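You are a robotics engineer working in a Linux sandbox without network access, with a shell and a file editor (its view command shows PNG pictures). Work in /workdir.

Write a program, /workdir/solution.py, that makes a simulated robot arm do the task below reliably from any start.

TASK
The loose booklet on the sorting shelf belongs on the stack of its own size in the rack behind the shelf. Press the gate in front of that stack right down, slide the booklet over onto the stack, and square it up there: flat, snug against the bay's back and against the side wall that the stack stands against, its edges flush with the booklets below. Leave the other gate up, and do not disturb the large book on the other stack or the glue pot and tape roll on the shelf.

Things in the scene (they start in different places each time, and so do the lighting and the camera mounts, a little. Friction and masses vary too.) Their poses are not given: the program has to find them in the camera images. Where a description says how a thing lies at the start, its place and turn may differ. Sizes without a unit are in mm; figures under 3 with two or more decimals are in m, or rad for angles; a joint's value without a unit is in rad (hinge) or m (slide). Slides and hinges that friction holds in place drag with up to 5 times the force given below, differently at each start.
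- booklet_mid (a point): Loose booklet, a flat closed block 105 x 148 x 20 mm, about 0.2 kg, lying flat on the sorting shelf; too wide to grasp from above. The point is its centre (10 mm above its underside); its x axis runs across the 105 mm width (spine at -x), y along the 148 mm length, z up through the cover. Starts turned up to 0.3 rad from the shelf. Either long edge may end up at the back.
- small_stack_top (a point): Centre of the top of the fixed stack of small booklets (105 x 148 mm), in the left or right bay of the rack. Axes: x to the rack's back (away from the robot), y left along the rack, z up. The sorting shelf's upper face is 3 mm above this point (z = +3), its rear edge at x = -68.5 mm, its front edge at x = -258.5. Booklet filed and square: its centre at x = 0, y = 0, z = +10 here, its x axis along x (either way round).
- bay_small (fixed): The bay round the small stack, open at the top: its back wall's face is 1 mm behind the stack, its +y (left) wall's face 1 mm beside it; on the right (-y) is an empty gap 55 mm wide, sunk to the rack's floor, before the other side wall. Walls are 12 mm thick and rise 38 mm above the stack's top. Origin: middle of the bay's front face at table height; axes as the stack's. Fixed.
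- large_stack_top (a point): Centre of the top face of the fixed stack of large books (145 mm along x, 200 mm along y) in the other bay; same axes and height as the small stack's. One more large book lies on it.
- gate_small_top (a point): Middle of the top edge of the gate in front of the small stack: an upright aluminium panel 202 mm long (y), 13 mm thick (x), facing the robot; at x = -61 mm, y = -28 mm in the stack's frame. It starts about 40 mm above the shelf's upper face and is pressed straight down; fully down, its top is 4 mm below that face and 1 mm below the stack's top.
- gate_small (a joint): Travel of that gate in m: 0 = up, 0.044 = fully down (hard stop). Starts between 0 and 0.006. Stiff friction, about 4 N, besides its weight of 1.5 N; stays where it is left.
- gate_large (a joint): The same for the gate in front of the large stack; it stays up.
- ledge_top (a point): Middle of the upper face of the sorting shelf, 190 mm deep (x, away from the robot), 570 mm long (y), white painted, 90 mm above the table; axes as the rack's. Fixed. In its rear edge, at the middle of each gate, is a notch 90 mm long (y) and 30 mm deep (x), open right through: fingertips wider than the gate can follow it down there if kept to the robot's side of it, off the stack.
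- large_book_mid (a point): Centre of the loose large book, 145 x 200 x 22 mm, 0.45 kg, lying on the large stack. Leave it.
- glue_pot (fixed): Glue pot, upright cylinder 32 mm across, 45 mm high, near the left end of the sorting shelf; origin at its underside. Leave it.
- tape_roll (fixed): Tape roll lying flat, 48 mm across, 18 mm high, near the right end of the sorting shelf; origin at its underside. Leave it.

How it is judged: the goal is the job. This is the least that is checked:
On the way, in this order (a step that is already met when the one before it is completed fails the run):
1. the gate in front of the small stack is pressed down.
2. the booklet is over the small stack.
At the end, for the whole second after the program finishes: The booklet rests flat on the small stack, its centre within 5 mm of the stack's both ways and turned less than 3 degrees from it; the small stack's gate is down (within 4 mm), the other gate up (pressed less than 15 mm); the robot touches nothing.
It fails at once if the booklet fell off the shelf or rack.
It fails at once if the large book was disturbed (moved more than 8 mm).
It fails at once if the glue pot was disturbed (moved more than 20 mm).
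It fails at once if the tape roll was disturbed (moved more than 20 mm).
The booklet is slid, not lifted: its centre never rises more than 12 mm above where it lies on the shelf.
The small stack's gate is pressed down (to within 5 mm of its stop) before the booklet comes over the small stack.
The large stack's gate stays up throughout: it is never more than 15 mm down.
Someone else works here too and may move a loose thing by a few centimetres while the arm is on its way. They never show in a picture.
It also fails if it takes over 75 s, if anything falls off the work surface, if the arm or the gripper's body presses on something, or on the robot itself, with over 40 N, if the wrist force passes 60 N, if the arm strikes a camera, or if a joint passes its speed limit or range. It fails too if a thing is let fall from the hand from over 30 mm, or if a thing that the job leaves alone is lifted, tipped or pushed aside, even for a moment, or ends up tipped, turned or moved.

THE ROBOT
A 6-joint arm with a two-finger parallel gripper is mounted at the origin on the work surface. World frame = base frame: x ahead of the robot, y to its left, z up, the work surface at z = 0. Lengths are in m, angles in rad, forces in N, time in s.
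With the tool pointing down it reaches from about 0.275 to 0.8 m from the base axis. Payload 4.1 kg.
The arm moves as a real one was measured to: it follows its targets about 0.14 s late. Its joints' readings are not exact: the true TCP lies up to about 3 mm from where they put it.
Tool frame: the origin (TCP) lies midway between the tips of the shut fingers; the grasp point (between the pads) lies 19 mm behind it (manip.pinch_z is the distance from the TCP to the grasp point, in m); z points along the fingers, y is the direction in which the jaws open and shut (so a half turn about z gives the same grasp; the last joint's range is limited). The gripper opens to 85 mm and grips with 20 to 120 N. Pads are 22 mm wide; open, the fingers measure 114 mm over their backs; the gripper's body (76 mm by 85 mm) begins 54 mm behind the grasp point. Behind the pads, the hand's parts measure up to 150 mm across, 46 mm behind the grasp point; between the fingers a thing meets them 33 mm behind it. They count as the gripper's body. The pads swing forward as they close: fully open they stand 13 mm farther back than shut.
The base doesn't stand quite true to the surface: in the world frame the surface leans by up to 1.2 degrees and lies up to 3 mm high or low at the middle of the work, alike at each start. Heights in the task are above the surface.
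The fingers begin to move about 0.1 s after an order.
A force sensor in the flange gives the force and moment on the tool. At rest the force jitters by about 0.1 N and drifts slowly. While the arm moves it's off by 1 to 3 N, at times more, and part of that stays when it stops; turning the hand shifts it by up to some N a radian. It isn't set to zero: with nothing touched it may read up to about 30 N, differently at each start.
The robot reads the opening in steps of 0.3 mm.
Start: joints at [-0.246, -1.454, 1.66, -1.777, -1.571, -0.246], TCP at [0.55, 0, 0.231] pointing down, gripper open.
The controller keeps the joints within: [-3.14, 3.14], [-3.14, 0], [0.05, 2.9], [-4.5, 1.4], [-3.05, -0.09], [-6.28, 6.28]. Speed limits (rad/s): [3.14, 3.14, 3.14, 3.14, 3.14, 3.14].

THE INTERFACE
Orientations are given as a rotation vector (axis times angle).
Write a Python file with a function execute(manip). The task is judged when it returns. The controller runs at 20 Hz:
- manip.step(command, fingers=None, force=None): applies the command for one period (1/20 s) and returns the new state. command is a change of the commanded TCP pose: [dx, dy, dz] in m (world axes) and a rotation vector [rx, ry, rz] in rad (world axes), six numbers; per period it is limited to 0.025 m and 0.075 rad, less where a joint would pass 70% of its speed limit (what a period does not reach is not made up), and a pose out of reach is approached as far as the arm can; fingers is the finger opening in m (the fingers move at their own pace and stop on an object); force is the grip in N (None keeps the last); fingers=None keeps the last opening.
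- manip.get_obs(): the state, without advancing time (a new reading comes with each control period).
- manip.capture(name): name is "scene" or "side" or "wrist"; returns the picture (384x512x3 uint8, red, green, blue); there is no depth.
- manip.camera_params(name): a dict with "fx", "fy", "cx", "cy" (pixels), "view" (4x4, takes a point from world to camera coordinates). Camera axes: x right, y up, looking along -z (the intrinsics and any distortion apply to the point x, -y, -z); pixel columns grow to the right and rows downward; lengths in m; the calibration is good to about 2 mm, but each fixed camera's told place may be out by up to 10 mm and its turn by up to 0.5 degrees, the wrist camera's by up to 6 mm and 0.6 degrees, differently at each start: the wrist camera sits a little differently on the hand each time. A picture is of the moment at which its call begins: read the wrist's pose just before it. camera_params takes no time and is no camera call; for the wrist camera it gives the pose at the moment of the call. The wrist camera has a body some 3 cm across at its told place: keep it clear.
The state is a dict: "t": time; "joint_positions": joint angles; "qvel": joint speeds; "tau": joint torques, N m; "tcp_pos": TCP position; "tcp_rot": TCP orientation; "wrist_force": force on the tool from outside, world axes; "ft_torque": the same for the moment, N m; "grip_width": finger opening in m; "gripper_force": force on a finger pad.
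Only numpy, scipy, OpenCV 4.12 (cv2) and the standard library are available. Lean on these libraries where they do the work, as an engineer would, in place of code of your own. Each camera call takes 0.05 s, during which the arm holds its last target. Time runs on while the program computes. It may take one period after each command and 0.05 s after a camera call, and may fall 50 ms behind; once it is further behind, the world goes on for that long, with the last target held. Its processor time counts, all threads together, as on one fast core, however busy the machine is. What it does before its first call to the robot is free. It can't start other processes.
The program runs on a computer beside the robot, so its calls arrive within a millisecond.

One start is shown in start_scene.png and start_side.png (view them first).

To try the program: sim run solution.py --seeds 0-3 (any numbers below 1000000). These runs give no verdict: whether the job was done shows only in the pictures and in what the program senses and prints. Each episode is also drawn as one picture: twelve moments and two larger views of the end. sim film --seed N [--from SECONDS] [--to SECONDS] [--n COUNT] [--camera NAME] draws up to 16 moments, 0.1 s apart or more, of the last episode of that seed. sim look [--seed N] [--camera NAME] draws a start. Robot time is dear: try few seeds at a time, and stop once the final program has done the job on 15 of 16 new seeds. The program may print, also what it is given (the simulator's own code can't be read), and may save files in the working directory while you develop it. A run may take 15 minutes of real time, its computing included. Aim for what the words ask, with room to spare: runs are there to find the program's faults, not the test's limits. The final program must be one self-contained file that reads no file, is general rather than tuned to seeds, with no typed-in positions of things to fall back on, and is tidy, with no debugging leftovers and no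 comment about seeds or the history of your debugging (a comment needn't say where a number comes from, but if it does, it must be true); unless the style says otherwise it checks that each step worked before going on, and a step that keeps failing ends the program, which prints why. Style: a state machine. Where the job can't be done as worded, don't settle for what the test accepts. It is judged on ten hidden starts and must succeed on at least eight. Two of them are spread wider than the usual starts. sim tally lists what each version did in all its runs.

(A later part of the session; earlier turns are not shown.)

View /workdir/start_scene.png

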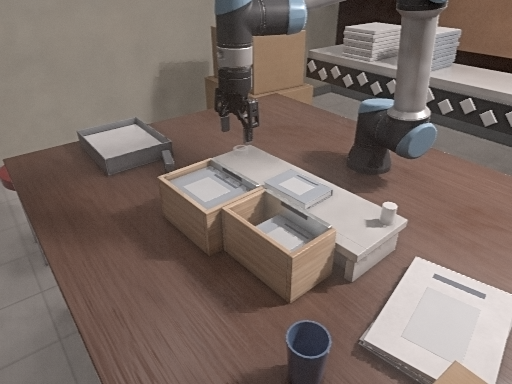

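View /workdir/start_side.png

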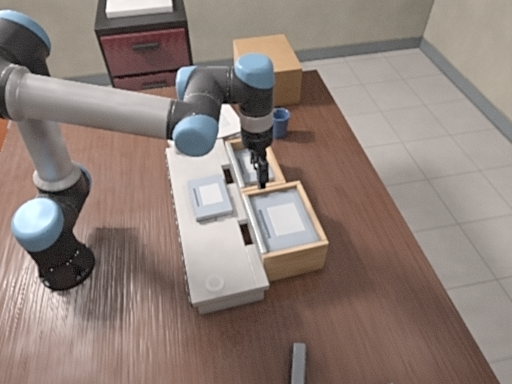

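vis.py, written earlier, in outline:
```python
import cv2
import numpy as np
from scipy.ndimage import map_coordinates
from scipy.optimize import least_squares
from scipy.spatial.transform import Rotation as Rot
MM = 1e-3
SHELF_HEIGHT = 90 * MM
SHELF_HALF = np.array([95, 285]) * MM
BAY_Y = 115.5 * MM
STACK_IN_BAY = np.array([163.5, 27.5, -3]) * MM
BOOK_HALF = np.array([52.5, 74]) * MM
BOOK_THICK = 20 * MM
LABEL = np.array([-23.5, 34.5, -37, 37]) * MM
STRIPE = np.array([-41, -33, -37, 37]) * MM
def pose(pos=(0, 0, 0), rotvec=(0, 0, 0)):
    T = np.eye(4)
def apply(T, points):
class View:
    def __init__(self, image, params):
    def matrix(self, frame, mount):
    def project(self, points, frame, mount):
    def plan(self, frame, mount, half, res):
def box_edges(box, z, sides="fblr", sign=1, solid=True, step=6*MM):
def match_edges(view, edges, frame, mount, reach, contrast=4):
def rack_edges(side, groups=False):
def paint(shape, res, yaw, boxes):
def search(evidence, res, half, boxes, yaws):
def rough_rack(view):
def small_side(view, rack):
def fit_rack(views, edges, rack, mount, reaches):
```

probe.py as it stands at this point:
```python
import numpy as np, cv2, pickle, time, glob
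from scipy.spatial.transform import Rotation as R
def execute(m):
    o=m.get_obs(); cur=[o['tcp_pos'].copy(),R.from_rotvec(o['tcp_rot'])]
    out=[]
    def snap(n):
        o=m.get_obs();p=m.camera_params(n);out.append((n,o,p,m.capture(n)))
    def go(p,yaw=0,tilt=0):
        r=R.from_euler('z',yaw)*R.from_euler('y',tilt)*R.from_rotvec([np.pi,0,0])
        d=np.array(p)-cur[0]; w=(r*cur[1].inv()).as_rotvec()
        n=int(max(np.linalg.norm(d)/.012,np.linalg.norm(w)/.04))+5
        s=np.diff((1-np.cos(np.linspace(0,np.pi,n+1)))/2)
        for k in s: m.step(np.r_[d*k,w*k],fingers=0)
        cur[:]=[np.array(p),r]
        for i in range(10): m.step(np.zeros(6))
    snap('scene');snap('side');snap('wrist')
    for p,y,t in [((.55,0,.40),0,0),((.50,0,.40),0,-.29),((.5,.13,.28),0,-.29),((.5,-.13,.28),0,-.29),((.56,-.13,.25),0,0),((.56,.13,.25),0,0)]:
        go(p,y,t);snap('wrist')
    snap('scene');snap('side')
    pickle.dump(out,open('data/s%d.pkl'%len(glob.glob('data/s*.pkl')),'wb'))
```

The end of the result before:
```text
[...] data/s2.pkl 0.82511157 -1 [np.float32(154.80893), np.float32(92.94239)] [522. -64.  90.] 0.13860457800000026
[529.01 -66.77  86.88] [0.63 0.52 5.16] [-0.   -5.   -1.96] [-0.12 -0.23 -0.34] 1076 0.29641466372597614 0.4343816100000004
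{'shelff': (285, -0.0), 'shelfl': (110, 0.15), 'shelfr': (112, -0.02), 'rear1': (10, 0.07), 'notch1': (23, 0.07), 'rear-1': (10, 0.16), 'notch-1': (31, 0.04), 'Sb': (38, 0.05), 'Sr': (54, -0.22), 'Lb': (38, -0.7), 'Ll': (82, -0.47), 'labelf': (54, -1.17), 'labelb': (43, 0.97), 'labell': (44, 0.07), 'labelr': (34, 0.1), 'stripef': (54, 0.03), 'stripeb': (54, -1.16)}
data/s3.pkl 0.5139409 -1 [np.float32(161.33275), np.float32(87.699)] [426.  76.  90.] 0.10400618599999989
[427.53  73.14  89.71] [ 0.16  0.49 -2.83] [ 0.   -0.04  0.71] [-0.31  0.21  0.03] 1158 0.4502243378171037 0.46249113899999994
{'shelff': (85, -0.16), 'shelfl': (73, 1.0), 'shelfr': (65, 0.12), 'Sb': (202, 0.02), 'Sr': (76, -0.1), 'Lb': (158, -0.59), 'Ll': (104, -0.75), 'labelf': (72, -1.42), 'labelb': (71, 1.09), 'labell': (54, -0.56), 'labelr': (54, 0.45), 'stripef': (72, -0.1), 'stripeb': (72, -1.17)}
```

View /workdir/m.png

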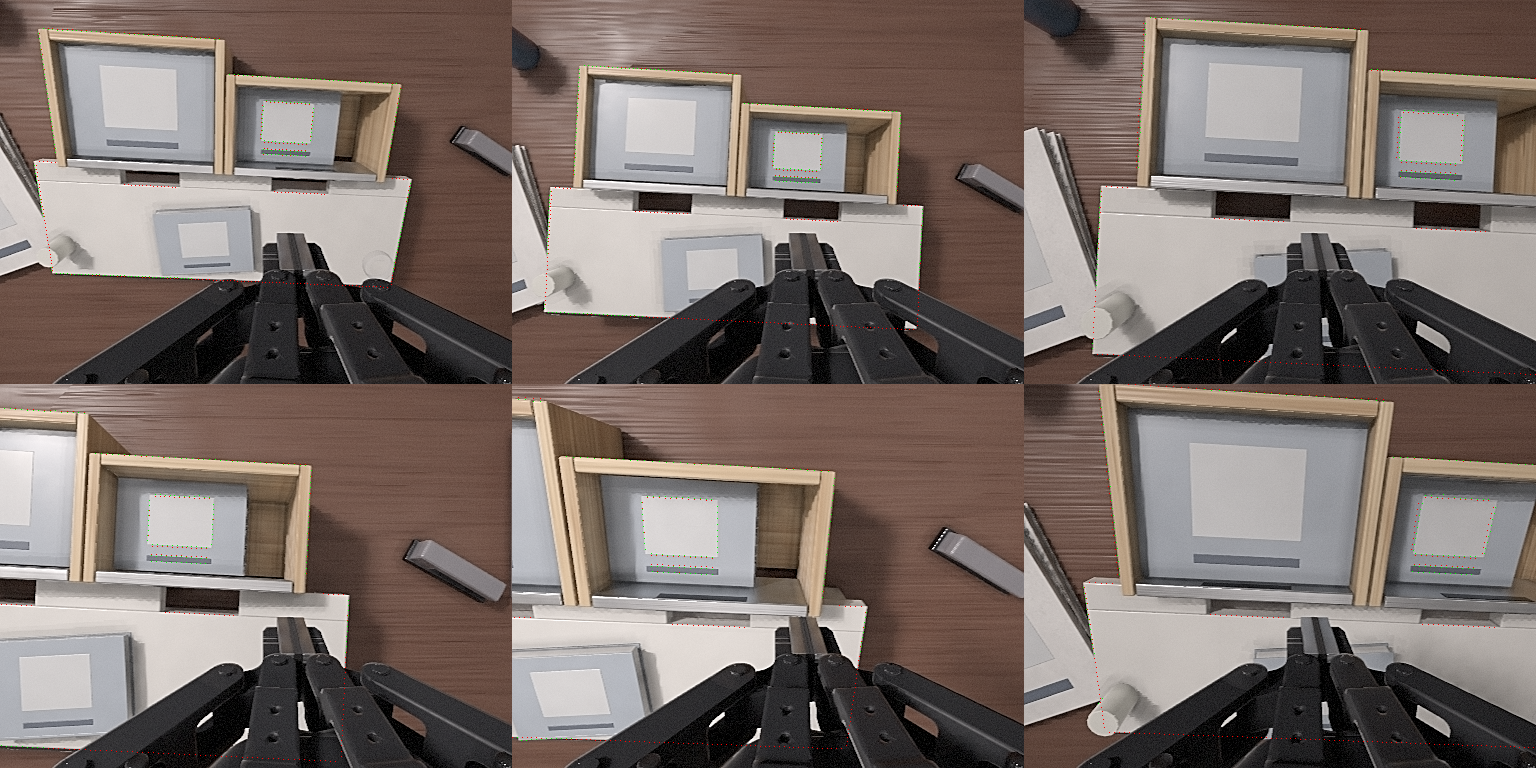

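```bash
cd /workdir; sed -i 's/^BAY_Y = .*/BAY_Y = 115 * MM/; s/^LABEL = .*/LABEL = np.array([-22.5, 35.2, -37, 37]) * MM/; s/^STRIPE = .*/STRIPE = np.array([-41, -34.6, -37, 37]) * MM/; s/271\*MM/269*MM/' vis.py
cat > exp.py <<'E'

import pickle,glob
def book_edges():
    hx,hy=BOOK_HALF
    return np.vstack([box_edges(LABEL,0,solid=False,step=4*MM),box_edges(STRIPE,0,'fb',sign=-1,solid=False,step=4*MM),box_edges((-hx,hx,-hy,hy),0,sign=-1)])
def find_book(view,rack,mount):
    res=2*MM; top=rack@pose((0,0,BOOK_THICK))
    im,clear=view.plan(top,mount,(.09,.26),res)
    blue=cv2.GaussianBlur((im[...,2]-im[...,0])/(im.mean(2)+10),(0,0),1)
    ev=np.clip((blue-.04)/.04,-1,1)*clear
    hx,hy=BOOK_HALF;r=12*MM
    boxes=[((-hx-r,hx+r,-hy-r,hy+r),-1),((-hx,hx,-hy,hy),1),(LABEL,-1)]
    a=np.arange(-.6,.61,.04)
    sc,x,y,yaw=search(ev.astype(np.float32),res,(.11,.11),boxes,np.r_[a,a+np.pi])
    p=np.array([x,y,yaw]);E=book_edges()
    fr=lambda p: top@pose((p[0],p[1],0),(0,0,p[2]))
    for reach in (4,2):
        P,q,n,_=match_edges(view,E,fr(p),mount,reach,2)
        f=least_squares(lambda p:np.sum((view.project(P,fr(p),mount)-q)*n,1),p,loss='cauchy',f_scale=.5,x_scale=.01);p=f.x
    print('book',sc,p*[1e3,1e3,57.3],len(P),np.median(abs(f.fun)))
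    return p
def execute(m):
    np.set_printoptions(precision=2,suppress=True,linewidth=200)
    o=m.get_obs(); S={'c':pose(o['tcp_pos'],o['tcp_rot']),'f':0}
    out=[];log=[]
    def snap():
        o=m.get_obs();p=m.camera_params('wrist');im=m.capture('wrist');out.append(('wrist',o,p,im));return View(im,p)
    def step(d,w=np.zeros(3)):
        o=m.step(np.r_[d,w],fingers=S['f'],force=100);c=S['c'];c[:3,3]+=d;c[:3,:3]=Rot.from_rotvec(w).as_matrix()@c[:3,:3]
        log.append(np.r_[o['t'],c[:3,3],o['tcp_pos'],o['wrist_force'],o['ft_torque'],o['grip_width']]);return o
    def hand(p,yaw=0,tilt=0):
        return pose(p,(0,0,yaw))@pose(rotvec=(0,tilt,0))@pose(rotvec=(np.pi,0,0))
    def wait(n):
        return np.mean([step(np.zeros(3))['wrist_force'] for i in range(n)][-3:],0)
    def go(T,v=.012,n0=8):
        c=S['c'];d=T[:3,3]-c[:3,3]; w=Rot.from_matrix(T[:3,:3]@c[:3,:3].T).as_rotvec()
        n=int(max(np.linalg.norm(d)/v,np.linalg.norm(w)/.04))+5
        for k in np.diff((1-np.cos(np.linspace(0,np.pi,n+1)))/2): step(d*k,w*k)
        if n0: return wait(n0)
    go(hand((.52,0,.42),0,-.2));V=[snap()]
    rack,sc=rough_rack(V[0]);side,sh=small_side(V[0],rack);print(sc,side,sh)
    E=rack_edges(side)
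    for y,yaw in((-side*.03,side*1.2),(side*.12,-side*1.2),(side*.08,0)):
        go(rack@hand((.08,y,.22),yaw));V.append(snap());print('err',(log[-1][4:7]-log[-1][1:4])*1e3)
    rack,mount,r,found=fit_rack(V,E,rack,np.eye(4),(10,6,3,2))
    print(rack[:3,3]*1e3,np.degrees(Rot.from_matrix(rack[:3,:3]).as_rotvec()),mount[:3,3]*1e3,np.degrees(Rot.from_matrix(mount[:3,:3]).as_rotvec()),len(r),np.median(abs(r)))
    for v in V: b=find_book(v,rack,mount)
    inv=np.linalg.inv(rack);Rr=rack[:3,:3]
    def show(f0):
        l=log[-1];print('%.2f'%l[0],apply(inv,l[1:4])*1e3,apply(inv,l[4:7])*1e3,(l[7:10]-f0)@Rr,'%.1f'%(l[13]*1e3))
    f0=go(rack@hand((.094,side*BAY_Y,.05)));snap()
    for i in range(200):
        z=apply(inv,S['c'][:3,3])[2]
        o=step(-Rr[:,2]*(.001 if z>.003 else .0003))
        if i%3==0 or z<-.002: show(f0)
        if (o['wrist_force']-f0)[2]>28 or z<-.012:break
    for i in range(6): wait(1);show(f0)
    snap()
    go(rack@hand((.094,side*BAY_Y,.07)),n0=0)
    S['f']=.085;yaw=(b[2]+np.pi/2)%np.pi-np.pi/2
    f0=go(rack@hand((b[0],b[1],.07),yaw));snap()
    f0=go(rack@hand((b[0],b[1],.013),yaw))
    print('top')
    for i in range(100):
        o=step(-Rr[:,2]*.0003)
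        if (o['wrist_force']-f0)[2]>1:show(f0)
        if (o['wrist_force']-f0)[2]>6:break
    for i in range(6): wait(1);show(f0)
    for i in range(40):
        o=step(Rr[:,1]*.001*np.sign(side*BAY_Y-b[1]))
        if i%2:show(f0)
    T=S['c'].copy();T[2,3]+=.05;go(T,n0=0);S['f']=0
    go(rack@hand((.04,b[1],.22)));find_book(snap(),rack,mount)
    pickle.dump(out,open('data/e%d.pkl'%len(glob.glob('data/e*.pkl')),'wb'))
E
cat vis.py exp.py > probe.py; sim run probe.py --seeds 0
```

```text
seed 0: ran (22.82 s, 0.23 s of it while the program computed)
  peaks (forces smoothed over 0.04 s; joint_speed as a share of its limit): {'wrist_N': 38.63, 'joint_speed': 0.41}
  printed:
    0.80384415 -1 [np.float32(160.4468), np.float32(63.77719)]
    err [-0.  0.  0.]
    err [0.   0.   0.01]
    err [ 0. -0.  0.]
    [503.07 -58.52  82.9 ] [ 0.73  0.54 -5.99] [ 2.47 -4.82  5.38] [-0.03  0.36  0.53] 915 0.15375487320333023
    book 0.34368163 [-22.15 -64.15 187.61] 113 0.2170131960635334
    book 0.4594591 [-22.42 -64.92 187.9 ] 137 0.19627910579015806
    book 0.4423371 [-22.47 -64.11 187.78] 133 0.12005568320308897
    book 0.19765224 [-22.27 -64.56 187.53] 67 0.35235426403538245
    11.32 [  94. -115.   49.] [  94.   -115.     49.99] [-0.36  0.14  0.02] 0.0
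    11.47 [  94. -115.   46.] [  94.03 -115.     48.4 ] [ 0.13  0.2  -0.41] 0.0
    11.62 [  94. -115.   43.] [  94.02 -114.99   45.55] [-0.27  0.23  0.98] 0.0
    11.78 [  94. -115.   40.] [  94.01 -115.     42.56] [0.45 0.17 0.68] 0.0
    11.93 [  94. -115.   37.] [  94.05 -115.     39.79] [-1.33  0.81  4.36] 0.0
    12.07 [  94. -115.   34.] [  94.08 -114.98   36.85] [-1.15  1.28  4.02] 0.0
    12.22 [  94. -115.   31.] [  94.12 -114.98   33.88] [-1.33  1.47  4.18] 0.0
    12.38 [  94. -115.   28.] [  94.14 -114.99   30.88] [-1.15  1.37  4.25] 0.0
    12.53 [  94. -115.   25.] [  94.16 -114.98   27.89] [-0.29  1.31  4.04] 0.0
    12.68 [  94. -115.   22.] [  94.2  -114.99   24.92] [-0.17  1.01  3.98] 0.0
    12.82 [  94. -115.   19.] [  94.22 -114.99   21.93] [0.59 1.25 4.2 ] 0.0
    12.97 [  94. -115.   16.] [  94.25 -114.99   18.94] [0.87 0.75 4.36] 0.0
    13.12 [  94. -115.   13.] [  94.28 -114.99   15.96] [0.66 0.99 4.59] 0.0
    13.28 [  94. -115.   10.] [  94.31 -114.98   12.97] [0.82 0.58 3.6 ] 0.0
    13.43 [  94. -115.    7.] [  94.33 -114.99    9.98] [0.73 1.46 4.4 ] 0.0
    13.57 [  94. -115.    4.] [  94.36 -114.99    7.01] [1.6  0.77 4.  ] 0.0
    13.72 [  94.  -115.     1.7] [  94.39 -114.98    4.02] [1.7  0.86 3.92] 0.0
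    13.88 [  94.  -115.     0.8] [  94.48 -115.02    2.52] [-3.62  3.09 15.32] -0.0
    14.03 [  94.  -115.    -0.1] [  94.57 -115.06    2.3 ] [-9.79  4.92 25.99] -0.0
    14.12 [  94.  -115.    -0.4] [  94.62 -115.09    2.14] [-13.81   6.2   32.81] -0.0
    14.18 [  94.  -115.    -0.4] [  94.64 -115.09    2.13] [-14.94   6.63  34.53] -0.0
    14.22 [  94.  -115.    -0.4] [  94.65 -115.09    2.11] [-15.24   6.86  35.16] -0.0
    14.28 [  94.  -115.    -0.4] [  94.64 -115.1     2.1 ] [-15.37   6.57  35.48] -0.0
    14.32 [  94.  -115.    -0.4] [  94.65 -115.1     2.11] [-15.3    6.75  35.34] -0.0
    14.38 [  94.  -115.    -0.4] [  94.66 -115.11    2.11] [-15.67   6.69  35.7 ] -0.0
    top
    17.32 [-22.27 -64.56  10.9 ] [-22.21 -64.61  11.77] [-2.64  0.91  5.16] 85.0
    17.38 [-22.27 -64.56  10.6 ] [-22.15 -64.63  11.66] [-4.11  1.36 10.19] 85.0
    17.43 [-22.27 -64.56  10.6 ] [-22.05 -64.67  11.58] [-5.88  1.68 14.25] 85.0
    17.48 [-22.27 -64.56  10.6 ] [-21.98 -64.69  11.56] [-6.88  2.16 16.37] 85.0
    17.52 [-22.27 -64.56  10.6 ] [-21.94 -64.71  11.55] [-7.34  1.83 17.27] 85.0
    17.57 [-22.27 -64.56  10.6 ] [-21.91 -64.72  11.55] [-7.58  1.56 17.38] 85.0
    17.62 [-22.27 -64.56  10.6 ] [-21.91 -64.72  11.53] [-7.36  1.6  17.36] 85.0
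    17.68 [-22.27 -64.56  10.6 ] [-21.91 -64.72  11.54] [-7.39  1.55 17.32] 85.0
    17.77 [-22.27 -66.56  10.6 ] [-21.89 -64.92  11.54] [-5.84  4.47 17.26] 85.0
    17.88 [-22.27 -68.56  10.6 ] [-21.6  -66.02  11.57] [-1.37  6.13 13.86] 85.0
    17.98 [-22.27 -70.56  10.6 ] [-21.51 -67.86  11.58] [-0.83  6.23 14.67] 85.0
    18.07 [-22.27 -72.56  10.6 ] [-21.5  -69.82  11.58] [-0.19  6.72 14.54] 85.0
    18.18 [-22.27 -74.56  10.6 ] [-21.49 -71.81  11.58] [-0.15  6.44 13.65] 85.0
    18.27 [-22.27 -76.56  10.6 ] [-21.49 -73.81  11.57] [-0.55  6.15 13.93] 85.0
    18.38 [-22.27 -78.56  10.6 ] [-21.49 -75.81  11.58] [-0.62  6.33 14.63] 85.0
    18.48 [-22.27 -80.56  10.6 ] [-21.49 -77.81  11.58] [-0.08  6.31 14.52] 85.0
    18.57 [-22.27 -82.56  10.6 ] [-21.48 -79.81  11.59] [-0.49  6.41 15.02] 85.0
    18.68 [-22.27 -84.56  10.6 ] [-21.48 -81.8   11.59] [-0.4   6.73 14.31] 85.0
    18.77 [-22.27 -86.56  10.6 ] [-21.47 -83.81  11.59] [-0.66  6.53 14.18] 85.0
    18.88 [-22.27 -88.56  10.6 ] [-21.48 -85.82  11.59] [-0.37  6.19 14.22] 85.0
    18.98 [-22.27 -90.56  10.6 ] [-21.48 -87.81  11.59] [-0.72  5.87 14.22] 85.0
    19.07 [-22.27 -92.56  10.6 ] [-21.48 -89.82  11.6 ] [-0.22  5.8  14.35] 85.0
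    19.18 [-22.27 -94.56  10.6 ] [-21.48 -91.82  11.6 ] [-0.83  7.15 14.53] 85.0
    19.27 [-22.27 -96.56  10.6 ] [-21.48 -93.82  11.6 ] [-0.68  6.7  14.5 ] 85.0
    19.38 [-22.27 -98.56  10.6 ] [-21.48 -95.82  11.6 ] [-1.11  6.26 13.88] 85.0
    19.48 [ -22.27 -100.56   10.6 ] [-21.47 -97.82  11.6 ] [-0.54  6.59 14.38] 85.0
    19.57 [ -22.27 -102.56   10.6 ] [-21.47 -99.82  11.61] [ 0.15  7.07 14.99] 85.0
    19.68 [ -22.27 -104.56   10.6 ] [ -21.48 -101.81   11.6 ] [-0.72  6.72 14.86] 85.0
    book 0.30471435 [ -22.05 -103.2   187.92] 91 0.1619499465554633
seed 0 drawn, picture: /workdir/pics/film_6_0.png
1 run
```

```bash
cd /workdir; cat > t2.py <<'E'
from vis import *
import pickle,sys
d=pickle.load(open(sys.argv[1],'rb'))
mount=pose(np.array([2.47,-4.82,5.38])*1e-3,np.radians([-0.03,0.36,0.53]))
ims=[x[3] for x in d]
n,o,p,im=d[0];v=View(im,p);T=pose(o['tcp_pos'],o['tcp_rot'])
for M in (np.eye(4),mount): print(v.project(np.array([[.011,0,0],[.011,.0075,0],[.011,0,-.0375]]),T,M))
ims[0]=cv2.resize(im[210:306,230:358],None,fx=4,fy=4)
ims+=[ims[0]*0]*9
cv2.imwrite('m.png',np.vstack([np.hstack(ims[:3]),np.hstack(ims[3:6]),np.hstack(ims[6:9])])[...,::-1])
E
python3 t2.py data/e0.pkl
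```

View /workdir/m.png

```text
[[289.30425524 229.00487785]
 [304.082553   229.0199626 ]
 [297.50394037 268.52130126]]
[[293.70173956 240.116502  ]
 [308.98970329 239.97526344]
 [304.55413972 284.94845067]]
```

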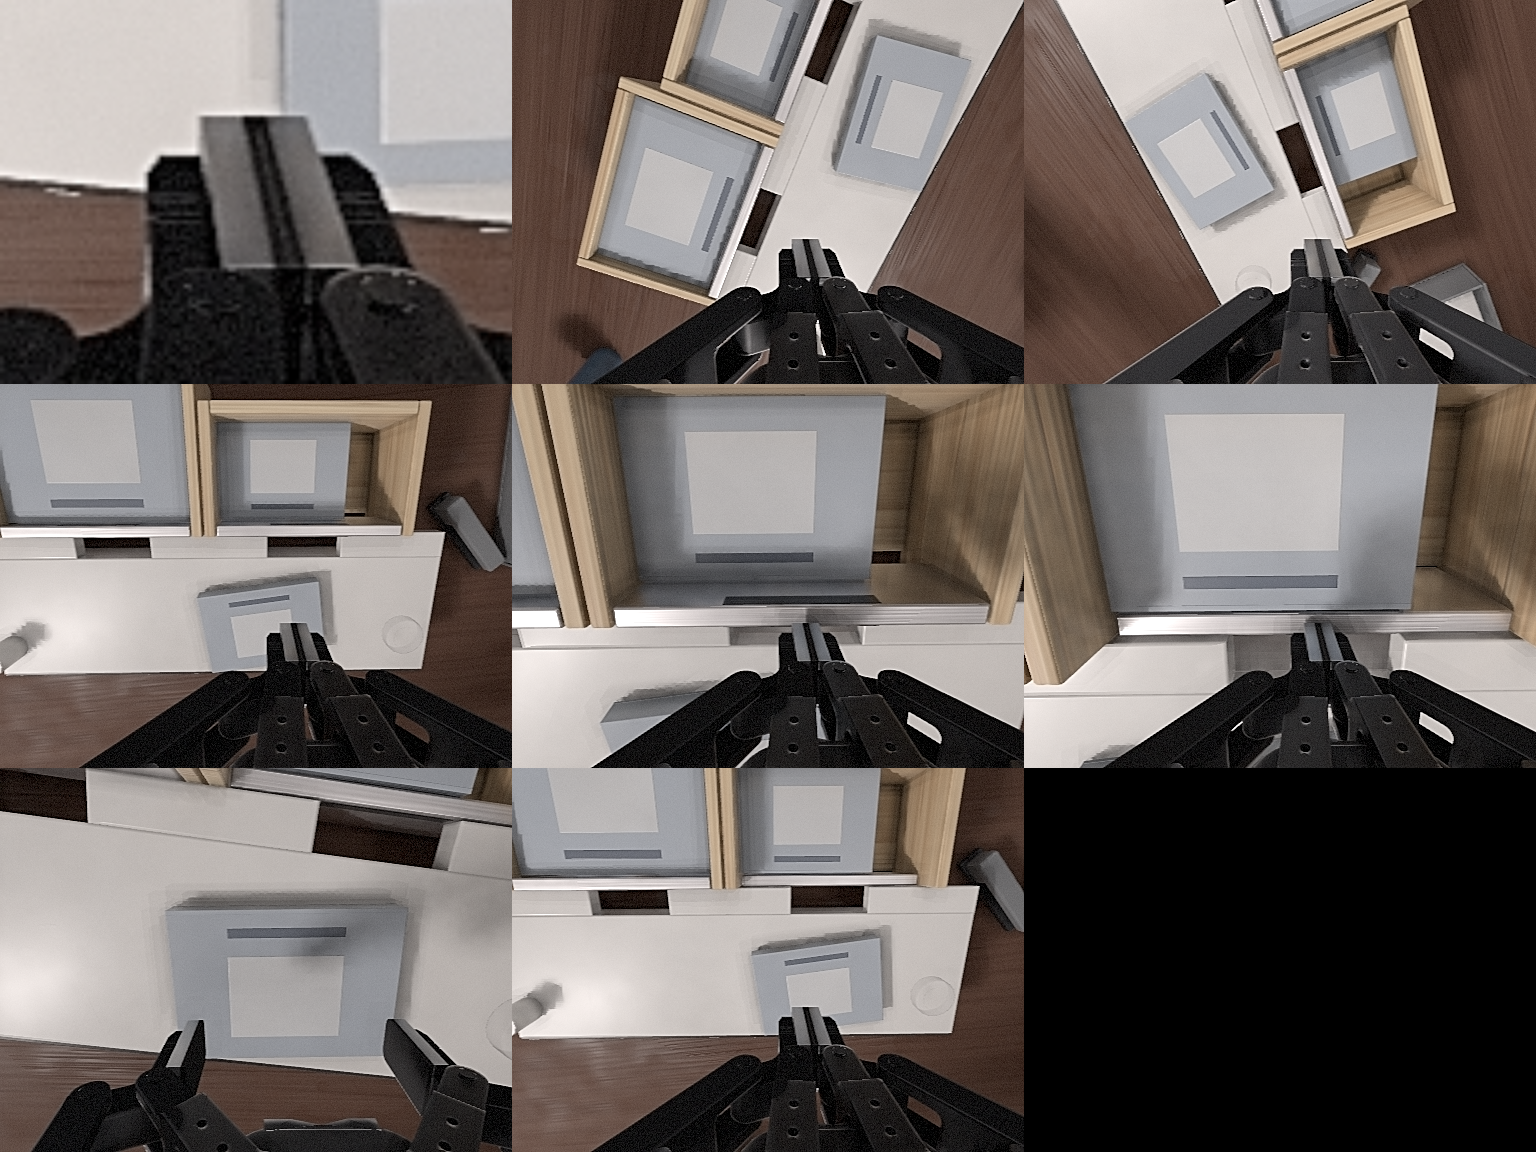

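```bash
cd /workdir; cat > solution.py <<'E'
"""File the loose booklet on the stack of its own size.

The wrist camera finds the rack and the booklet. The shut fingers press the gate
down. The open fingers then bear lightly on the booklet's cover and drag it along
the shelf, over the gate and into the corner of the bay. There the pads slip on
the cover, which limits the force on the walls.

Places are in the rack frame unless said otherwise: origin at the middle of the
shelf's upper face, x to the rack's back, y left, z up. A place in the plane is
(x, y, yaw). Units are m, rad, N and s.
"""
from collections import Counter
from enum import Enum, auto

import cv2
import numpy as np
from scipy.ndimage import map_coordinates
from scipy.optimize import least_squares
from scipy.spatial.transform import Rotation

MM = 1e-3
PERIOD = 0.05

# Shapes. A box is (x min, x max, y min, y max).
SHELF_HEIGHT = 90 * MM
SHELF = np.array([-95, 95, -285, 285]) * MM
BAY_Y = 115 * MM                                    # middle of each bay, either side of the rack's
NOTCH = np.array([65, 95, -45, 45]) * MM            # this and the bays: y from the bay's middle
SMALL_BAY = np.array([110, 229, -114.5, 114.5]) * MM
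LARGE_BAY = np.array([110, 269, -114.5, 114.5]) * MM
STACK_IN_BAY = np.array([163.5, 27.5]) * MM
WALL_Z, STACK_Z, GATE_UP_Z, GATE_DOWN_Z = 35 * MM, -3 * MM, 40 * MM, -4 * MM
WALL_PLAY = 1 * MM                                  # between the stack and the walls it stands against
BOOK_THICKNESS = 20 * MM
COVER = np.array([-52.5, 52.5, -74, 74]) * MM       # this and its print: from the booklet's centre
LABEL = np.array([-22.5, 35.2, -37, 37]) * MM
STRIPE = np.array([-41, -34.6, -37, 37]) * MM

# The hand.
OPEN, SHUT = 85 * MM, 0.0
OPEN_SETBACK = 13 * MM                              # of the open fingertips behind the TCP
SENSOR_TO_PADS = 150 * MM
SHUT_TIPS = np.array([-11, 11, -15, 15]) * MM
HAND_IN_PICTURE = np.array([                        # pixels the open hand may hide
    (0, 384), (60, 300), (125, 295), (165, 235), (218, 235), (218, 320), (245, 335), (385, 335),
    (365, 290), (365, 235), (420, 235), (465, 280), (512, 295), (512, 384)])

# The plan.
OVERVIEW_TCP = (0.52, 0.0, 0.42)                    # world frame
TRAVEL_Z = 65 * MM                                  # clears the gates, the walls and the glue pot
LOOK_Z = 220 * MM
PRESS_X = 94 * MM                                   # tips over the gate and the notch, off the stack
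LANE_X = 5 * MM                                     # booklet's centre as it moves along the shelf
ENTRY_OFFSET = 16 * MM                              # from the side wall as it enters the bay
OVERTRAVEL = 3 * MM                                 # of the pads, once the booklet meets a wall
HOLD_FORCE = 12.0
MAX_TRIES = 3
DEADLINE = 70.0


class StepFailed(Exception):
    """A step did not have the effect it should."""


class OutOfTime(Exception):
    """The time for the job is used up."""


# ---------------------------------------------------------------- geometry

def pose(position=(0, 0, 0), rotvec=(0, 0, 0)):
    matrix = np.eye(4)
    matrix[:3, :3] = Rotation.from_rotvec(rotvec).as_matrix()
    matrix[:3, 3] = position
    return matrix


def flat_pose(place, z):
    return pose((place[0], place[1], z), (0, 0, place[2]))


def hand_pose(place, z, roll=0.0):
    """The hand pointing down, with its jaws along the y axis of `place`."""
    return flat_pose(place, z) @ pose(rotvec=(np.pi + roll, 0, 0))


def difference(start, end):
    """Shift and rotation vector that take one pose to another."""
    turn = Rotation.from_matrix(end[:3, :3] @ start[:3, :3].T).as_rotvec()
    return end[:3, 3] - start[:3, 3], turn


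def shifted(box, x=0.0, y=0.0):
    return box + [x, x, y, y]


def grown(box, margin):
    return box + np.array([-1, 1, -1, 1]) * margin


def overlap(box_a, place_a, box_b, place_b):
    """Whether two boxes, each centred on its place, overlap."""
    rects = [(tuple(place[:2] / MM), tuple(2 * box[[1, 3]] / MM), np.degrees(place[2]))
             for box, place in ((box_a, place_a), (box_b, place_b))]
    return cv2.rotatedRectangleIntersection(*rects)[0] != cv2.INTERSECT_NONE


# ---------------------------------------------------------------- vision

class View:
    """A wrist picture. `mount` arguments correct the camera's told pose."""

    def __init__(self, image, params):
        self.image = image.astype(np.float32)
        self.grey = cv2.GaussianBlur(cv2.cvtColor(self.image, cv2.COLOR_RGB2GRAY), (0, 0), 0.7)
        self.clear = cv2.fillPoly(np.ones_like(self.grey), [HAND_IN_PICTURE], 0)
        self.told = params["view"]
        self.lens = np.array([[params["fx"], 0, -params["cx"]],
                              [0, -params["fy"], -params["cy"]],
                              [0, 0, -1]])

    def camera(self, frame, mount):
        return self.lens @ (mount @ self.told @ frame)[:3]

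    def project(self, points, frame, mount):
        camera = self.camera(frame, mount)
        pixels = points @ camera[:, :3].T + camera[:, 3]
        return pixels[:, :2] / pixels[:, 2:]

    def plan(self, frame, mount, half, cell):
        """The xy plane of `frame` as seen from above, and which of its cells are in sight."""
        nx, ny = (int(h / cell) for h in half)
        grid = np.array([[cell, 0, -nx * cell], [0, cell, -ny * cell], [0, 0, 0], [0, 0, 1]])
        warp = self.camera(frame, mount) @ grid
        return [cv2.warpPerspective(layer, warp, (2 * nx + 1, 2 * ny + 1),
                                    flags=cv2.WARP_INVERSE_MAP | cv2.INTER_LINEAR)
                for layer in (self.image, self.clear)]

    def match(self, edges, frame, mount, reach):
        """Look for each edge point up to `reach` pixels across its edge.

        Returns the points found, their pixels, the edges' normals in the picture,
        and how many points were in sight.
        """
        eye = np.linalg.inv(mount @ self.told @ frame)[:3, 3]
        side_shows = np.sum((eye - edges[:, :3]) * edges[:, 3:6], axis=1) > -10 * MM
        edges = edges[~(side_shows & (edges[:, 7] > 0))]
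        points, outward = edges[:, :3], edges[:, 3:6]
        pixels = self.project(points, frame, mount)
        along = self.project(points + MM * np.cross(outward, [0, 0, 1]), frame, mount) - pixels
        normals = along[:, ::-1] * [1, -1] / np.linalg.norm(along, axis=1, keepdims=True)

        offsets = np.arange(-reach - 1, reach + 1.1, 0.5)
        probes = (pixels[:, None] + offsets[:, None] * normals[:, None]).transpose(2, 0, 1)[::-1]
        in_sight = map_coordinates(self.clear, probes, order=0).all(axis=1)
        fall = -np.gradient(map_coordinates(self.grey, probes, order=1), 0.5, axis=1) * edges[:, 6:7]
        peak = np.argmax(fall[:, 1:-1], axis=1) + 1
        before, top, after = (fall[np.arange(len(peak)), peak + k] for k in (-1, 0, 1))
        found = in_sight & (top > 2) & (top >= before) & (top >= after)
        offset = offsets[peak] + 0.25 * (before - after) / np.minimum(before - 2 * top + after, -1e-6)
        return points[found], (pixels + offset[:, None] * normals)[found], normals[found], in_sight.sum()


def box_edges(box, z, sides="fblr", bright=True, solid=True):
    """Points along a box's front, back, left and right edges.

    A row holds the point, the outward normal, +1 if the inside is the brighter,
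    and whether a side face hangs from the edge (which blurs it when in view).
    """
    x0, x1, y0, y1 = box
    lines = {"f": ((x0, y0), (x0, y1), (-1, 0)), "b": ((x1, y0), (x1, y1), (1, 0)),
             "l": ((x0, y1), (x1, y1), (0, 1)), "r": ((x0, y0), (x1, y0), (0, -1))}
    rows = []
    for side in sides:
        start, end, normal = lines[side]
        count = int(np.linalg.norm(np.subtract(end, start)) / ((6 if solid else 3) * MM))
        rows += [[*point, z, *normal, 0, 1 if bright else -1, solid]
                 for point in np.linspace(start, end, count + 2)[1:-1]]
    return np.array(rows)


def print_edges(x=0.0, y=0.0, z=0.0):
    """Edges of the label and the stripe on a small booklet's cover."""
    return np.vstack([box_edges(shifted(LABEL, x, y), z, solid=False),
                      box_edges(shifted(STRIPE, x, y), z, "fb", bright=False, solid=False)])


def rack_edges(bay_y):
    """Edges of the shelf and the rack, with the small bay's middle at `bay_y`."""
    parts = [box_edges(SHELF, 0, "flr"), print_edges(*(STACK_IN_BAY + [0, bay_y]), STACK_Z)]
    for bay, y in ((SMALL_BAY, bay_y), (LARGE_BAY, -bay_y)):
        parts.append(box_edges(shifted(bay, y=y), WALL_Z, "bl" if y > 0 else "br"))
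        parts.append(box_edges((SHELF[0], NOTCH[0], y + NOTCH[2], y + NOTCH[3]), 0, "b"))
    return np.vstack(parts)


def fit_edges(views, edges, frames_of, firmness, reaches):
    """Fit parameters so that the edges fall on those in the pictures.

    `frames_of(parameters)` gives (frame, mount); `firmness` pulls each parameter
    towards zero. Returns the parameters, and the count and the share of the points
    in sight that lie within a pixel of an edge.
    """
    parameters = np.zeros(len(firmness))
    for reach in reaches:
        matches = [view.match(edges, *frames_of(parameters), reach) for view in views]
        if sum(len(match[0]) for match in matches) < 20:
            return parameters, 0, 0.0

        def misses(trial):
            frames = frames_of(trial)
            return np.concatenate([np.sum((view.project(points, *frames) - pixels) * normals, axis=1)
                                   for view, (points, pixels, normals, _) in zip(views, matches)])

        def residuals(trial):
            soft = reach / 6
            return np.r_[soft * np.arcsinh(misses(trial) / soft), firmness * trial]

        parameters = least_squares(residuals, parameters, x_scale=0.01, max_nfev=12).x
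    close = int(np.sum(np.abs(misses(parameters)) < 1))
    return parameters, close, close / sum(match[3] for match in matches)


def best_place(evidence, cell, half, pattern, yaws):
    """Where on a plan a pattern of (box, value) pairs correlates best."""
    nx, ny = (int(h / cell) for h in half)
    y, x = np.mgrid[-ny:ny + 1, -nx:nx + 1].astype(np.float32) * cell
    best_score, best = -np.inf, None
    for yaw in yaws:
        u, v = x * np.cos(yaw) + y * np.sin(yaw), y * np.cos(yaw) - x * np.sin(yaw)
        template = np.zeros(x.shape, np.float32)
        for (x0, x1, y0, y1), value in pattern:
            template[(u >= x0) & (u <= x1) & (v >= y0) & (v <= y1)] = value
        scores = cv2.matchTemplate(evidence.astype(np.float32), template, cv2.TM_CCORR)
        _, score, _, at = cv2.minMaxLoc(scores)
        if score > best_score:
            best_score, best = score, np.r_[(at - (np.array(scores.shape[::-1]) - 1) / 2) * cell, yaw]
    return best


def spot_rack(view):
    """From one overview: the rack's rough pose in the world, and the small bay's y."""
    cell, mount = 4 * MM, np.eye(4)
    below = pose((*OVERVIEW_TCP[:2], SHELF_HEIGHT))
    image, clear = view.plan(below, mount, (0.5, 0.6), cell)
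    paleness = image.min(axis=2)
    level = cv2.threshold(paleness[clear > 0].astype(np.uint8), 0, 1, cv2.THRESH_OTSU)[0]
    white = (paleness > level) & (image[..., 2] > 0.85 * image[..., 0])
    behind_gates = (SHELF[1] - 10 * MM, SHELF[1] + 20 * MM, -2 * BAY_Y, 2 * BAY_Y)
    pattern = [(grown(SHELF, 20 * MM), -2), (SHELF, 1),
               (shifted(NOTCH, y=BAY_Y), -2), (shifted(NOTCH, y=-BAY_Y), -2), (behind_gates, 0)]
    place = best_place((2.0 * white - 1) * clear, cell, (0.27, 0.34), pattern, np.arange(-0.5, 0.51, 0.025))

    def frames_of(p):
        return below @ flat_pose(place, 0) @ pose(p[:3], (0, 0, p[3])), mount

    fits = {y: fit_edges([view], rack_edges(y), frames_of, np.zeros(4), (8, 4, 3)) for y in (BAY_Y, -BAY_Y)}
    bay_y = max(fits, key=lambda y: fits[y][2])
    if fits[bay_y][2] < 0.4:
        raise StepFailed("the rack is not in the overview")
    return frames_of(fits[bay_y][0])[0], bay_y


def calibrate(views, rough, bay_y):
    """The rack's pose in the world and the camera mount's error, from views at several turns."""
    def frames_of(p):
        return rough @ pose(p[:3], p[3:6]), pose(p[6:9], p[9:])

    firmness = np.r_[0, 0, 0, 50, 50, 0, 300, 300, 800, 200, 200, 200]
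    parameters, _, share = fit_edges(views, rack_edges(bay_y), frames_of, firmness, (12, 6, 3, 2))
    if share < 0.6:
        raise StepFailed(f"only {share:.0%} of the rack's edges fit the pictures")
    return frames_of(parameters)


def cover_z(x):
    """Height of the booklet's cover when its centre is at `x`: it steps down onto the stack."""
    return BOOK_THICKNESS + np.interp(x, (SHELF[1], SHELF[1] + COVER[1]), (0, STACK_Z))


def spot_booklet(view, rack, mount, guess, spread):
    """The booklet's place, within `spread` of `guess`; its yaw is given modulo a half turn."""
    cell, half, z = 2 * MM, np.array([0.1, 0.1]), cover_z(guess[0])
    image, clear = view.plan(rack @ pose((*guess[:2], z)), mount, half + spread[:2], cell)
    blueness = cv2.GaussianBlur((image[..., 2] - image[..., 0]) / (image.mean(axis=2) + 10), (0, 0), 1)
    pale = (clear > 0) & (blueness > -0.12)
    if not pale.any():
        raise StepFailed("the booklet is not in sight")
    low, high = np.percentile(blueness[pale], (20, 90))
    evidence = np.clip((2 * blueness - low - high) / max(high - low, 0.01), -1, 1) * clear
    pattern = [(grown(COVER, 10 * MM), -1), (COVER, 1), (LABEL, -2)]
    yaws = guess[2] + np.arange(-spread[2], spread[2] + 0.01, 0.05)

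    fits = []
    for flip in (0, np.pi):
        rough = best_place(evidence, cell, half, pattern, yaws + flip) + [*guess[:2], 0]
        shift, count, share = fit_edges(
            [view], print_edges(), lambda p: (rack @ flat_pose(rough + p, z), mount), np.zeros(3), (10, 4, 2))
        fits.append((count, share, rough + shift - [0, 0, flip]))
    count, share, place = max(fits, key=lambda fit: fit[0])
    if count < 60 or share < 0.6:
        raise StepFailed("the booklet's cover cannot be made out")
    return place


# ---------------------------------------------------------------- motion

class Arm:
    """Moves the hand and reads the wrist. Poses and forces are in `frame`."""

    def __init__(self, manip):
        self.manip = manip
        self.obs = manip.get_obs()
        self.frame = np.eye(4)
        self.commanded = pose(self.obs["tcp_pos"], self.obs["tcp_rot"])
        self.fingers = OPEN
        self.deadline = DEADLINE
        self.bias = np.zeros((2, 3))

    @property
    def target(self):
        return np.linalg.inv(self.frame) @ self.commanded

    @property
    def position(self):
        return (self.obs["tcp_pos"] - self.frame[:3, 3]) @ self.frame[:3, :3]

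    @property
    def wrench(self):
        """Force and moment on the tool since the last tare."""
        return (np.array([self.obs["wrist_force"], self.obs["ft_torque"]]) - self.bias) @ self.frame[:3, :3]

    def step(self, target):
        if self.obs["t"] > self.deadline:
            raise OutOfTime
        goal = self.frame @ target
        self.obs = self.manip.step(np.concatenate(difference(self.commanded, goal)), fingers=self.fingers, force=80)
        self.commanded = goal

    def wait(self, seconds):
        for _ in range(round(seconds / PERIOD)):
            self.step(self.target)

    def move(self, goal, speed=0.3):
        """A smooth, straight move through free space."""
        start = self.target
        shift, turn = difference(start, goal)
        seconds = max(np.linalg.norm(shift) / speed, np.linalg.norm(turn) / 1.3) * np.pi / 2 + 0.2
        for angle in np.linspace(0, np.pi, int(seconds / PERIOD) + 1)[1:]:
            share = (1 - np.cos(angle)) / 2
            between = pose(start[:3, 3] + share * shift, share * turn)
            between[:3, :3] = between[:3, :3] @ start[:3, :3]
            self.step(between)

    def at_height(self, z):
        target = self.target
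        target[2, 3] = z
        return target

    def rise(self, z):
        if self.target[2, 3] < z:
            self.move(self.at_height(z), speed=0.2)

    def tare(self):
        self.wait(0.25)
        readings = []
        for _ in range(3):
            self.wait(PERIOD)
            readings.append([self.obs["wrist_force"], self.obs["ft_torque"]])
        self.bias = np.mean(readings, axis=0)

    def lower(self, floor, speed, force):
        """Go down to `floor`; if something resists with `force`, stop there and return the height."""
        lag = 0
        while lag < 3:
            if self.wrench[0, 2] > force:
                height = self.position[2]
                self.step(self.at_height(height - force / 20 * MM))
                return height
            z = max(self.target[2, 3] - speed * PERIOD, floor)
            lag += z == floor
            self.step(self.at_height(z))
        return None

    def picture(self):
        params = self.manip.camera_params("wrist")
        return View(self.manip.capture("wrist"), params)


class Hold:
    """The open fingertips bearing on the booklet's cover, steadily and both alike."""

    def __init__(self, arm, place):
        self.arm = arm
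        self.place = np.array(place)
        self.z = arm.target[2, 3]
        self.roll = 0.0

    def step(self):
        """One period of force control; returns the force on the cover."""
        force, moment = self.arm.wrench
        moment_at_pads = moment - np.cross([0, 0, -SENSOR_TO_PADS], force)
        imbalance = moment_at_pads[:2] @ [np.cos(self.place[2]), np.sin(self.place[2])]
        self.roll = np.clip(self.roll + 0.0012 * imbalance, -0.025, 0.025)
        self.z += 0.012 * MM * (force[2] - HOLD_FORCE)
        self.arm.step(hand_pose(self.place, self.z, self.roll))
        return force[2]

    def settle(self, seconds):
        for _ in range(round(seconds / PERIOD)):
            self.step()

    def drag(self, change, speed):
        """Move the pads by `change` in the plane, slowing whenever they bear too lightly."""
        start = self.place.copy()
        length = max(np.linalg.norm(change[:2]), abs(change[2]) * COVER[3] * 1.5)
        done, pace, light = 0.0, 0.0, 0
        while done < length:
            force = self.step()
            light = light + 1 if force < HOLD_FORCE / 3 else 0
            if light * PERIOD > 1.2:
                raise StepFailed("the fingers lost the booklet's cover")
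            firm = np.clip(3 * force / HOLD_FORCE - 1, 0, 1)
            pace = min(pace + 0.15 * PERIOD, speed * firm, np.sqrt(0.2 * (length - done)))
            done = min(done + pace * PERIOD, length)
            self.place = start + np.asarray(change) * done / length
        self.settle(0.3)


# ---------------------------------------------------------------- the job

class State(Enum):
    SURVEY = auto()
    GAUGE = auto()
    LOCATE = auto()
    PRESS_GATE = auto()
    TAKE_HOLD = auto()
    LINE_UP = auto()
    SLIDE_IN = auto()
    SQUARE = auto()
    INSPECT = auto()
    DONE = auto()


class Job:
    """The state machine. Each state's method checks its own result and returns the next state."""

    def __init__(self, manip):
        self.arm = Arm(manip)
        self.rack = self.mount = None   # from the survey
        self.bay_y = self.snug = None   # the small bay's middle; the booklet's place when filed
        self.z_error = None             # height by touch less height by camera
        self.booklet = None
        self.hold = None
        self.gate_down = False

    def run(self):
        # For each state: its action, and the state to go on from if it fails.
        table = {
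            State.SURVEY: (self.survey, State.SURVEY),
            State.GAUGE: (self.gauge, State.SURVEY),
            State.LOCATE: (self.locate, State.LOCATE),
            State.PRESS_GATE: (self.press_gate, State.LOCATE),
            State.TAKE_HOLD: (self.take_hold, State.LOCATE),
            State.LINE_UP: (self.line_up, State.LOCATE),
            State.SLIDE_IN: (self.slide_in, State.LOCATE),
            State.SQUARE: (self.square, State.LOCATE),
            State.INSPECT: (self.inspect, State.LOCATE),
        }
        self.failures = Counter()
        state = State.SURVEY
        try:
            while state is not State.DONE:
                action, fallback = table[state]
                print(f"{self.arm.obs['t']:5.1f} s  {state.name}")
                try:
                    state = action()
                except StepFailed as reason:
                    print(f"{state.name} failed: {reason}")
                    self.withdraw()
                    self.failures[state] += 1
                    if self.failures[state] == MAX_TRIES:
                        print(f"Giving up: {state.name} failed {MAX_TRIES} times.")
                        return
                    state = fallback
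        except OutOfTime:
            print(f"Giving up: out of time in {state.name}.")
            self.arm.deadline = np.inf
            self.withdraw()

    # ---- helpers

    def withdraw(self):
        self.hold = None
        self.arm.rise(TRAVEL_Z)
        self.arm.fingers = OPEN

    def look_from(self, target):
        self.arm.fingers = OPEN
        self.arm.move(target)
        self.arm.wait(0.35)
        return self.arm.picture()

    def track(self, view, guess, spread=(30 * MM, 30 * MM, 0.2)):
        self.booklet = spot_booklet(view, self.rack, self.mount, guess, np.array(spread))

    def drag_to(self, goal, speed):
        """Drag the booklet towards `goal`, see where it went, and return what is left."""
        self.hold.drag(goal - self.booklet, speed)
        self.booklet = np.array(goal)
        self.track(self.arm.picture(), self.booklet)
        return goal - self.booklet

    def in_bay(self):
        return self.booklet[0] > SHELF[1] + COVER[1]

    # ---- states

    def survey(self):
        """Find the rack and the small bay, and calibrate the wrist camera on them."""
        self.arm.frame = np.eye(4)
        aside = 30 * MM * self.failures[State.SURVEY]
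        views = [self.look_from(pose(OVERVIEW_TCP) @ pose((aside, 0, 0), (0, -0.2, 0)) @ hand_pose((0, 0, 0), 0))]
        rough, self.bay_y = spot_rack(views[0])
        side = np.sign(self.bay_y)
        for place in ((0.07, -side * 0.01, side * 0.9), (0.07, side * 0.12, -side * 0.9), (0.06, side * 0.07, 0)):
            views.append(self.look_from(rough @ hand_pose(place, LOOK_Z)))
        self.rack, self.mount = calibrate(views, rough, self.bay_y)
        self.arm.frame = self.rack
        self.snug = np.r_[STACK_IN_BAY + [0, self.bay_y] + WALL_PLAY, 0]
        return State.GAUGE

    def gauge(self):
        """Touch the top of the small stack, to learn the rack's true height."""
        place, doubt = (STACK_IN_BAY[0] - 20 * MM, self.bay_y, 0), 11 * MM
        self.arm.fingers = SHUT
        self.arm.move(hand_pose(place, TRAVEL_Z))
        self.arm.move(hand_pose(place, STACK_Z + doubt), speed=0.15)
        self.arm.tare()
        height = self.arm.lower(STACK_Z - doubt, 10 * MM, force=5)
        if height is None:
            raise StepFailed("the stack's top is not where the camera put it")
        self.z_error = height - STACK_Z
        self.withdraw()
        return State.LOCATE

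    def locate(self):
        """Find the booklet from above, and choose what to do with it."""
        aside = (0, 60 * MM, -60 * MM)[self.failures[State.LOCATE]]
        if self.booklet is None or self.booklet[0] < SHELF[1] / 2:
            guess, spread = np.zeros(3), (75 * MM, 200 * MM, 0.8)
        else:
            guess, spread = self.booklet, (100 * MM, 50 * MM, 0.4)
        view = self.look_from(hand_pose((guess[0] - 30 * MM, guess[1] + aside, 0), LOOK_Z))
        self.track(view, guess, spread)
        in_the_way = overlap(COVER, self.booklet, grown(SHUT_TIPS, 6 * MM), np.array([PRESS_X, self.bay_y, 0]))
        return State.TAKE_HOLD if self.gate_down or in_the_way else State.PRESS_GATE

    def press_gate(self):
        """Press the gate until it meets its stop, and check the stop's height."""
        place, stop = (PRESS_X, self.bay_y, 0), GATE_DOWN_Z + self.z_error
        self.arm.fingers = SHUT
        self.arm.move(hand_pose(place, TRAVEL_Z))
        self.arm.move(hand_pose(place, GATE_UP_Z + self.z_error + 3 * MM), speed=0.15)
        self.arm.tare()
        height = self.arm.lower(stop + 34 * MM, 12 * MM, force=30)
        if height is None:
            drag = self.arm.wrench[0, 2]
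            height = self.arm.lower(stop + 2 * MM, 14 * MM, force=drag + 10)
        if height is None:
            height = self.arm.lower(stop - 5 * MM, 4 * MM, force=drag + 10)
        if height is None:
            raise StepFailed("the fingers did not meet the gate's stop")
        if height > stop + 2 * MM:
            raise StepFailed(f"the gate stuck {(height - stop) / MM:.0f} mm above its stop")
        print(f"gate down, {(height - stop) / MM:+.1f} mm from the expected height of its stop")
        self.gate_down = True
        self.withdraw()
        return State.TAKE_HOLD

    def take_hold(self):
        """Set the open fingertips on the cover, either side of its centre."""
        view = self.look_from(hand_pose(self.booklet, TRAVEL_Z))
        self.track(view, self.booklet, (60 * MM, 60 * MM, 0.5))
        place = self.booklet
        contact = cover_z(place[0]) + self.z_error - OPEN_SETBACK
        self.arm.move(hand_pose(place, TRAVEL_Z - 20 * MM))
        self.arm.move(hand_pose(place, contact + 5 * MM), speed=0.15)
        self.arm.tare()
        if self.arm.lower(contact - 6 * MM, 8 * MM, force=5) is None:
            raise StepFailed("the fingers did not meet the booklet")
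        self.hold = Hold(self.arm, place)
        self.hold.settle(0.6)
        self.track(self.arm.picture(), place, (60 * MM, 60 * MM, 0.5))
        moved = self.booklet - place
        if np.linalg.norm(moved[:2]) > 10 * MM or abs(moved[2]) > 0.15:
            raise StepFailed("the booklet has moved from under the fingers")
        if self.in_bay():
            return State.SQUARE
        return State.SLIDE_IN if self.gate_down and self.booklet[0] > SHELF[1] / 2 else State.LINE_UP

    def line_up(self):
        """Straighten the booklet and bring it along the shelf to the front of its bay."""
        self.drag_to(np.array([LANE_X, self.booklet[1], 0]), 40 * MM)
        goal = np.array([LANE_X, self.snug[1] - ENTRY_OFFSET, 0])
        for _ in range(MAX_TRIES):
            left = self.drag_to(goal, 60 * MM)
            if np.linalg.norm(left[:2]) < 4 * MM and abs(left[2]) < 0.03:
                break
        else:
            raise StepFailed("the booklet does not follow the fingers")
        if self.gate_down:
            return State.SLIDE_IN
        self.withdraw()
        return State.PRESS_GATE

    def slide_in(self):
        """Slide the booklet over the gate until it lies on the stack, a little short of the walls."""
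        goal = self.snug - [4 * MM, ENTRY_OFFSET, 0]
        for _ in range(MAX_TRIES):
            left = self.drag_to(goal, 40 * MM)
            if np.linalg.norm(left[:2]) < 6 * MM and abs(left[2]) < 0.03:
                return State.SQUARE
        raise StepFailed(f"the booklet stopped {np.linalg.norm(left[:2]) / MM:.0f} mm short")

    def square(self):
        """Drag the booklet against the side wall, the back wall and the side wall again."""
        dx, dy, turn = self.snug - self.booklet
        self.hold.drag((0, dy + OVERTRAVEL, turn), 20 * MM)
        self.hold.drag((dx + OVERTRAVEL, 0, 0), 15 * MM)
        self.hold.drag((0, OVERTRAVEL / 2, 0), 15 * MM)
        self.booklet = self.snug
        self.withdraw()
        return State.INSPECT

    def inspect(self):
        """With the hand clear, check that the booklet lies square in the corner."""
        self.track(self.look_from(hand_pose(self.snug - [20 * MM, 0, 0], TRAVEL_Z)), self.snug)
        dx, dy, turn = self.booklet - self.snug
        report = f"{dx / MM:+.1f} mm, {dy / MM:+.1f} mm and {np.degrees(turn):+.1f} degrees from the corner"
        if max(abs(dx), abs(dy)) > 2.5 * MM or abs(turn) > np.radians(1.5):
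            raise StepFailed(f"the booklet lies {report}")
        print(f"Done: the booklet lies {report}.")
        return State.DONE


def execute(manip):
    Job(manip).run()
E
cat > hook.py <<'E'

import pickle as _pk, glob as _gl
_exec=execute; _fit=fit_edges; _sb=spot_booklet; _cal=calibrate
_L=[];_I=[];_J={}
def fit_edges(views,edges,f,firm,re):
    r=_fit(views,edges,f,firm,re)
    if len(firm)!=3: print('   fit',len(firm),r[1],'%.2f'%r[2])
    else: _J.setdefault('b',[]).append('%d/%.2f'%r[1:])
    return r
def spot_booklet(v,ra,mo,g,s):
    _J['b']=[]; _I[-1].update(guess=g.copy(),spread=s)
    try: p=_sb(v,ra,mo,g,s)
    except StepFailed: print('   book??',_J['b']); raise
    print('   book',p*[1e3,1e3,57.3],_J['b']);return p
def calibrate(*a):
    ra,mo=_cal(*a)
    print('   rack',ra[:3,3]*1e3,np.degrees(Rotation.from_matrix(ra[:3,:3]).as_rotvec()),a[2],'mount',mo[:3,3]*1e3,np.degrees(Rotation.from_matrix(mo[:3,:3]).as_rotvec()));return ra,mo
class _P:
    def __init__(s,m): s.m=m
    def __getattr__(s,k): return getattr(s.m,k)
    def step(s,*a,**k):
        o=s.m.step(*a,**k);j=_J['j'];A=j.arm;A.obs=o
        _L.append(np.r_[o['t'],A.target[:3,3]*1e3,A.position*1e3,A.wrench.ravel(),(j.hold.roll if j.hold else np.nan),o['grip_width']*1e3]);return o
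    def capture(s,n):
        p=s.m.camera_params(n);im=s.m.capture(n);_I.append(dict(p=p,im=im));return im
def execute(m):
    np.set_printoptions(precision=2,suppress=True,linewidth=200)
    j=_J['j']=Job(_P(m))
    try: j.run()
    finally:
        n=len(_gl.glob('data/r*.pkl'));print('   z_error',j.z_error,'log',n)
        _pk.dump(dict(L=np.array(_L),I=_I,rack=j.rack,mount=j.mount,bay=j.bay_y),open('data/r%d_%d.pkl'%(n,int(abs(j.rack[1,3])*1e6)),'wb'))
E
cat > t3.py <<'E'
from solution import *
import pickle,glob,time
np.set_printoptions(precision=2,suppress=True,linewidth=200)
for f in sorted(glob.glob('data/s*.pkl')):
    d=pickle.load(open(f,'rb'))
    V=[View(x[3],x[2]) for x in d if x[0]=='wrist']
    t=time.process_time();r,b=spot_rack(V[2]);ra,mo=calibrate(V,r,b);print(f,b,ra[:3,3]*1e3,time.process_time()-t)
    for v in V:
        t=time.process_time()
        try: print(spot_booklet(v,ra,mo,np.zeros(3),np.array((.075,.2,.8)))*[1e3,1e3,57.3],time.process_time()-t)
        except StepFailed as e: print(e)
E
python3 t3.py
```

```text
data/s0.pkl -0.115 [504.65 -61.45  88.33] 0.5139672909999999
[-22.44 -64.56   7.57] 0.21137631899999998
[-22.21 -63.89   7.58] 0.14241475999999986
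[-22.27 -63.71   7.63] 0.08090179900000005
[-22.4  -64.67   7.51] 0.07484792099999993
[-22.46 -63.36   7.65] 0.07478686599999973
[-22.6  -63.61   7.77] 0.07622264000000012
the booklet's cover cannot be made out
data/s1.pkl 0.115 [492.39  -3.66  88.87] 0.5270604059999999
[ -9.62  63.79 -16.21] 0.23051784100000017
[ -8.98  63.58 -16.4 ] 0.12010508899999994
[ -9.22  63.78 -16.19] 0.0771895739999997
[ -9.27  63.03 -16.38] 0.07875249499999981
[ -9.1   64.75 -16.39] 0.07635062299999973
[ -9.18  64.62 -16.05] 0.08189974799999966
[ -9.45  63.04 -16.28] 0.08025582799999986
data/s2.pkl -0.115 [527.17 -67.65  88.11] 0.4422295319999998
[  6.41  50.28 -13.32] 0.22620129099999975
[  6.71  50.32 -13.28] 0.12365521099999999
[  6.79  50.52 -13.39] 0.07529850500000013
[  6.54  49.8  -13.4 ] 0.07518794599999978
[  6.7   51.08 -13.33] 0.07624481399999983
[  6.37  50.95 -13.39] 0.07476925299999948
[  6.34  49.44 -13.36] 0.07472286899999947
Traceback (most recent call last):
  File "/workdir/t3.py", line 7, in <module>
    t=time.process_time();r,b=spot_rack(V[2]);ra,mo=calibrate(V,r,b);print(f,b,ra[:3,3]*1e3,time.process_time()-t)
                              ~~~~~~~~~^^^^^^
  File "/workdir/solution.py", line 260, in spot_rack
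    raise StepFailed("the rack is not in the overview")
solution.StepFailed: the rack is not in the overview
```

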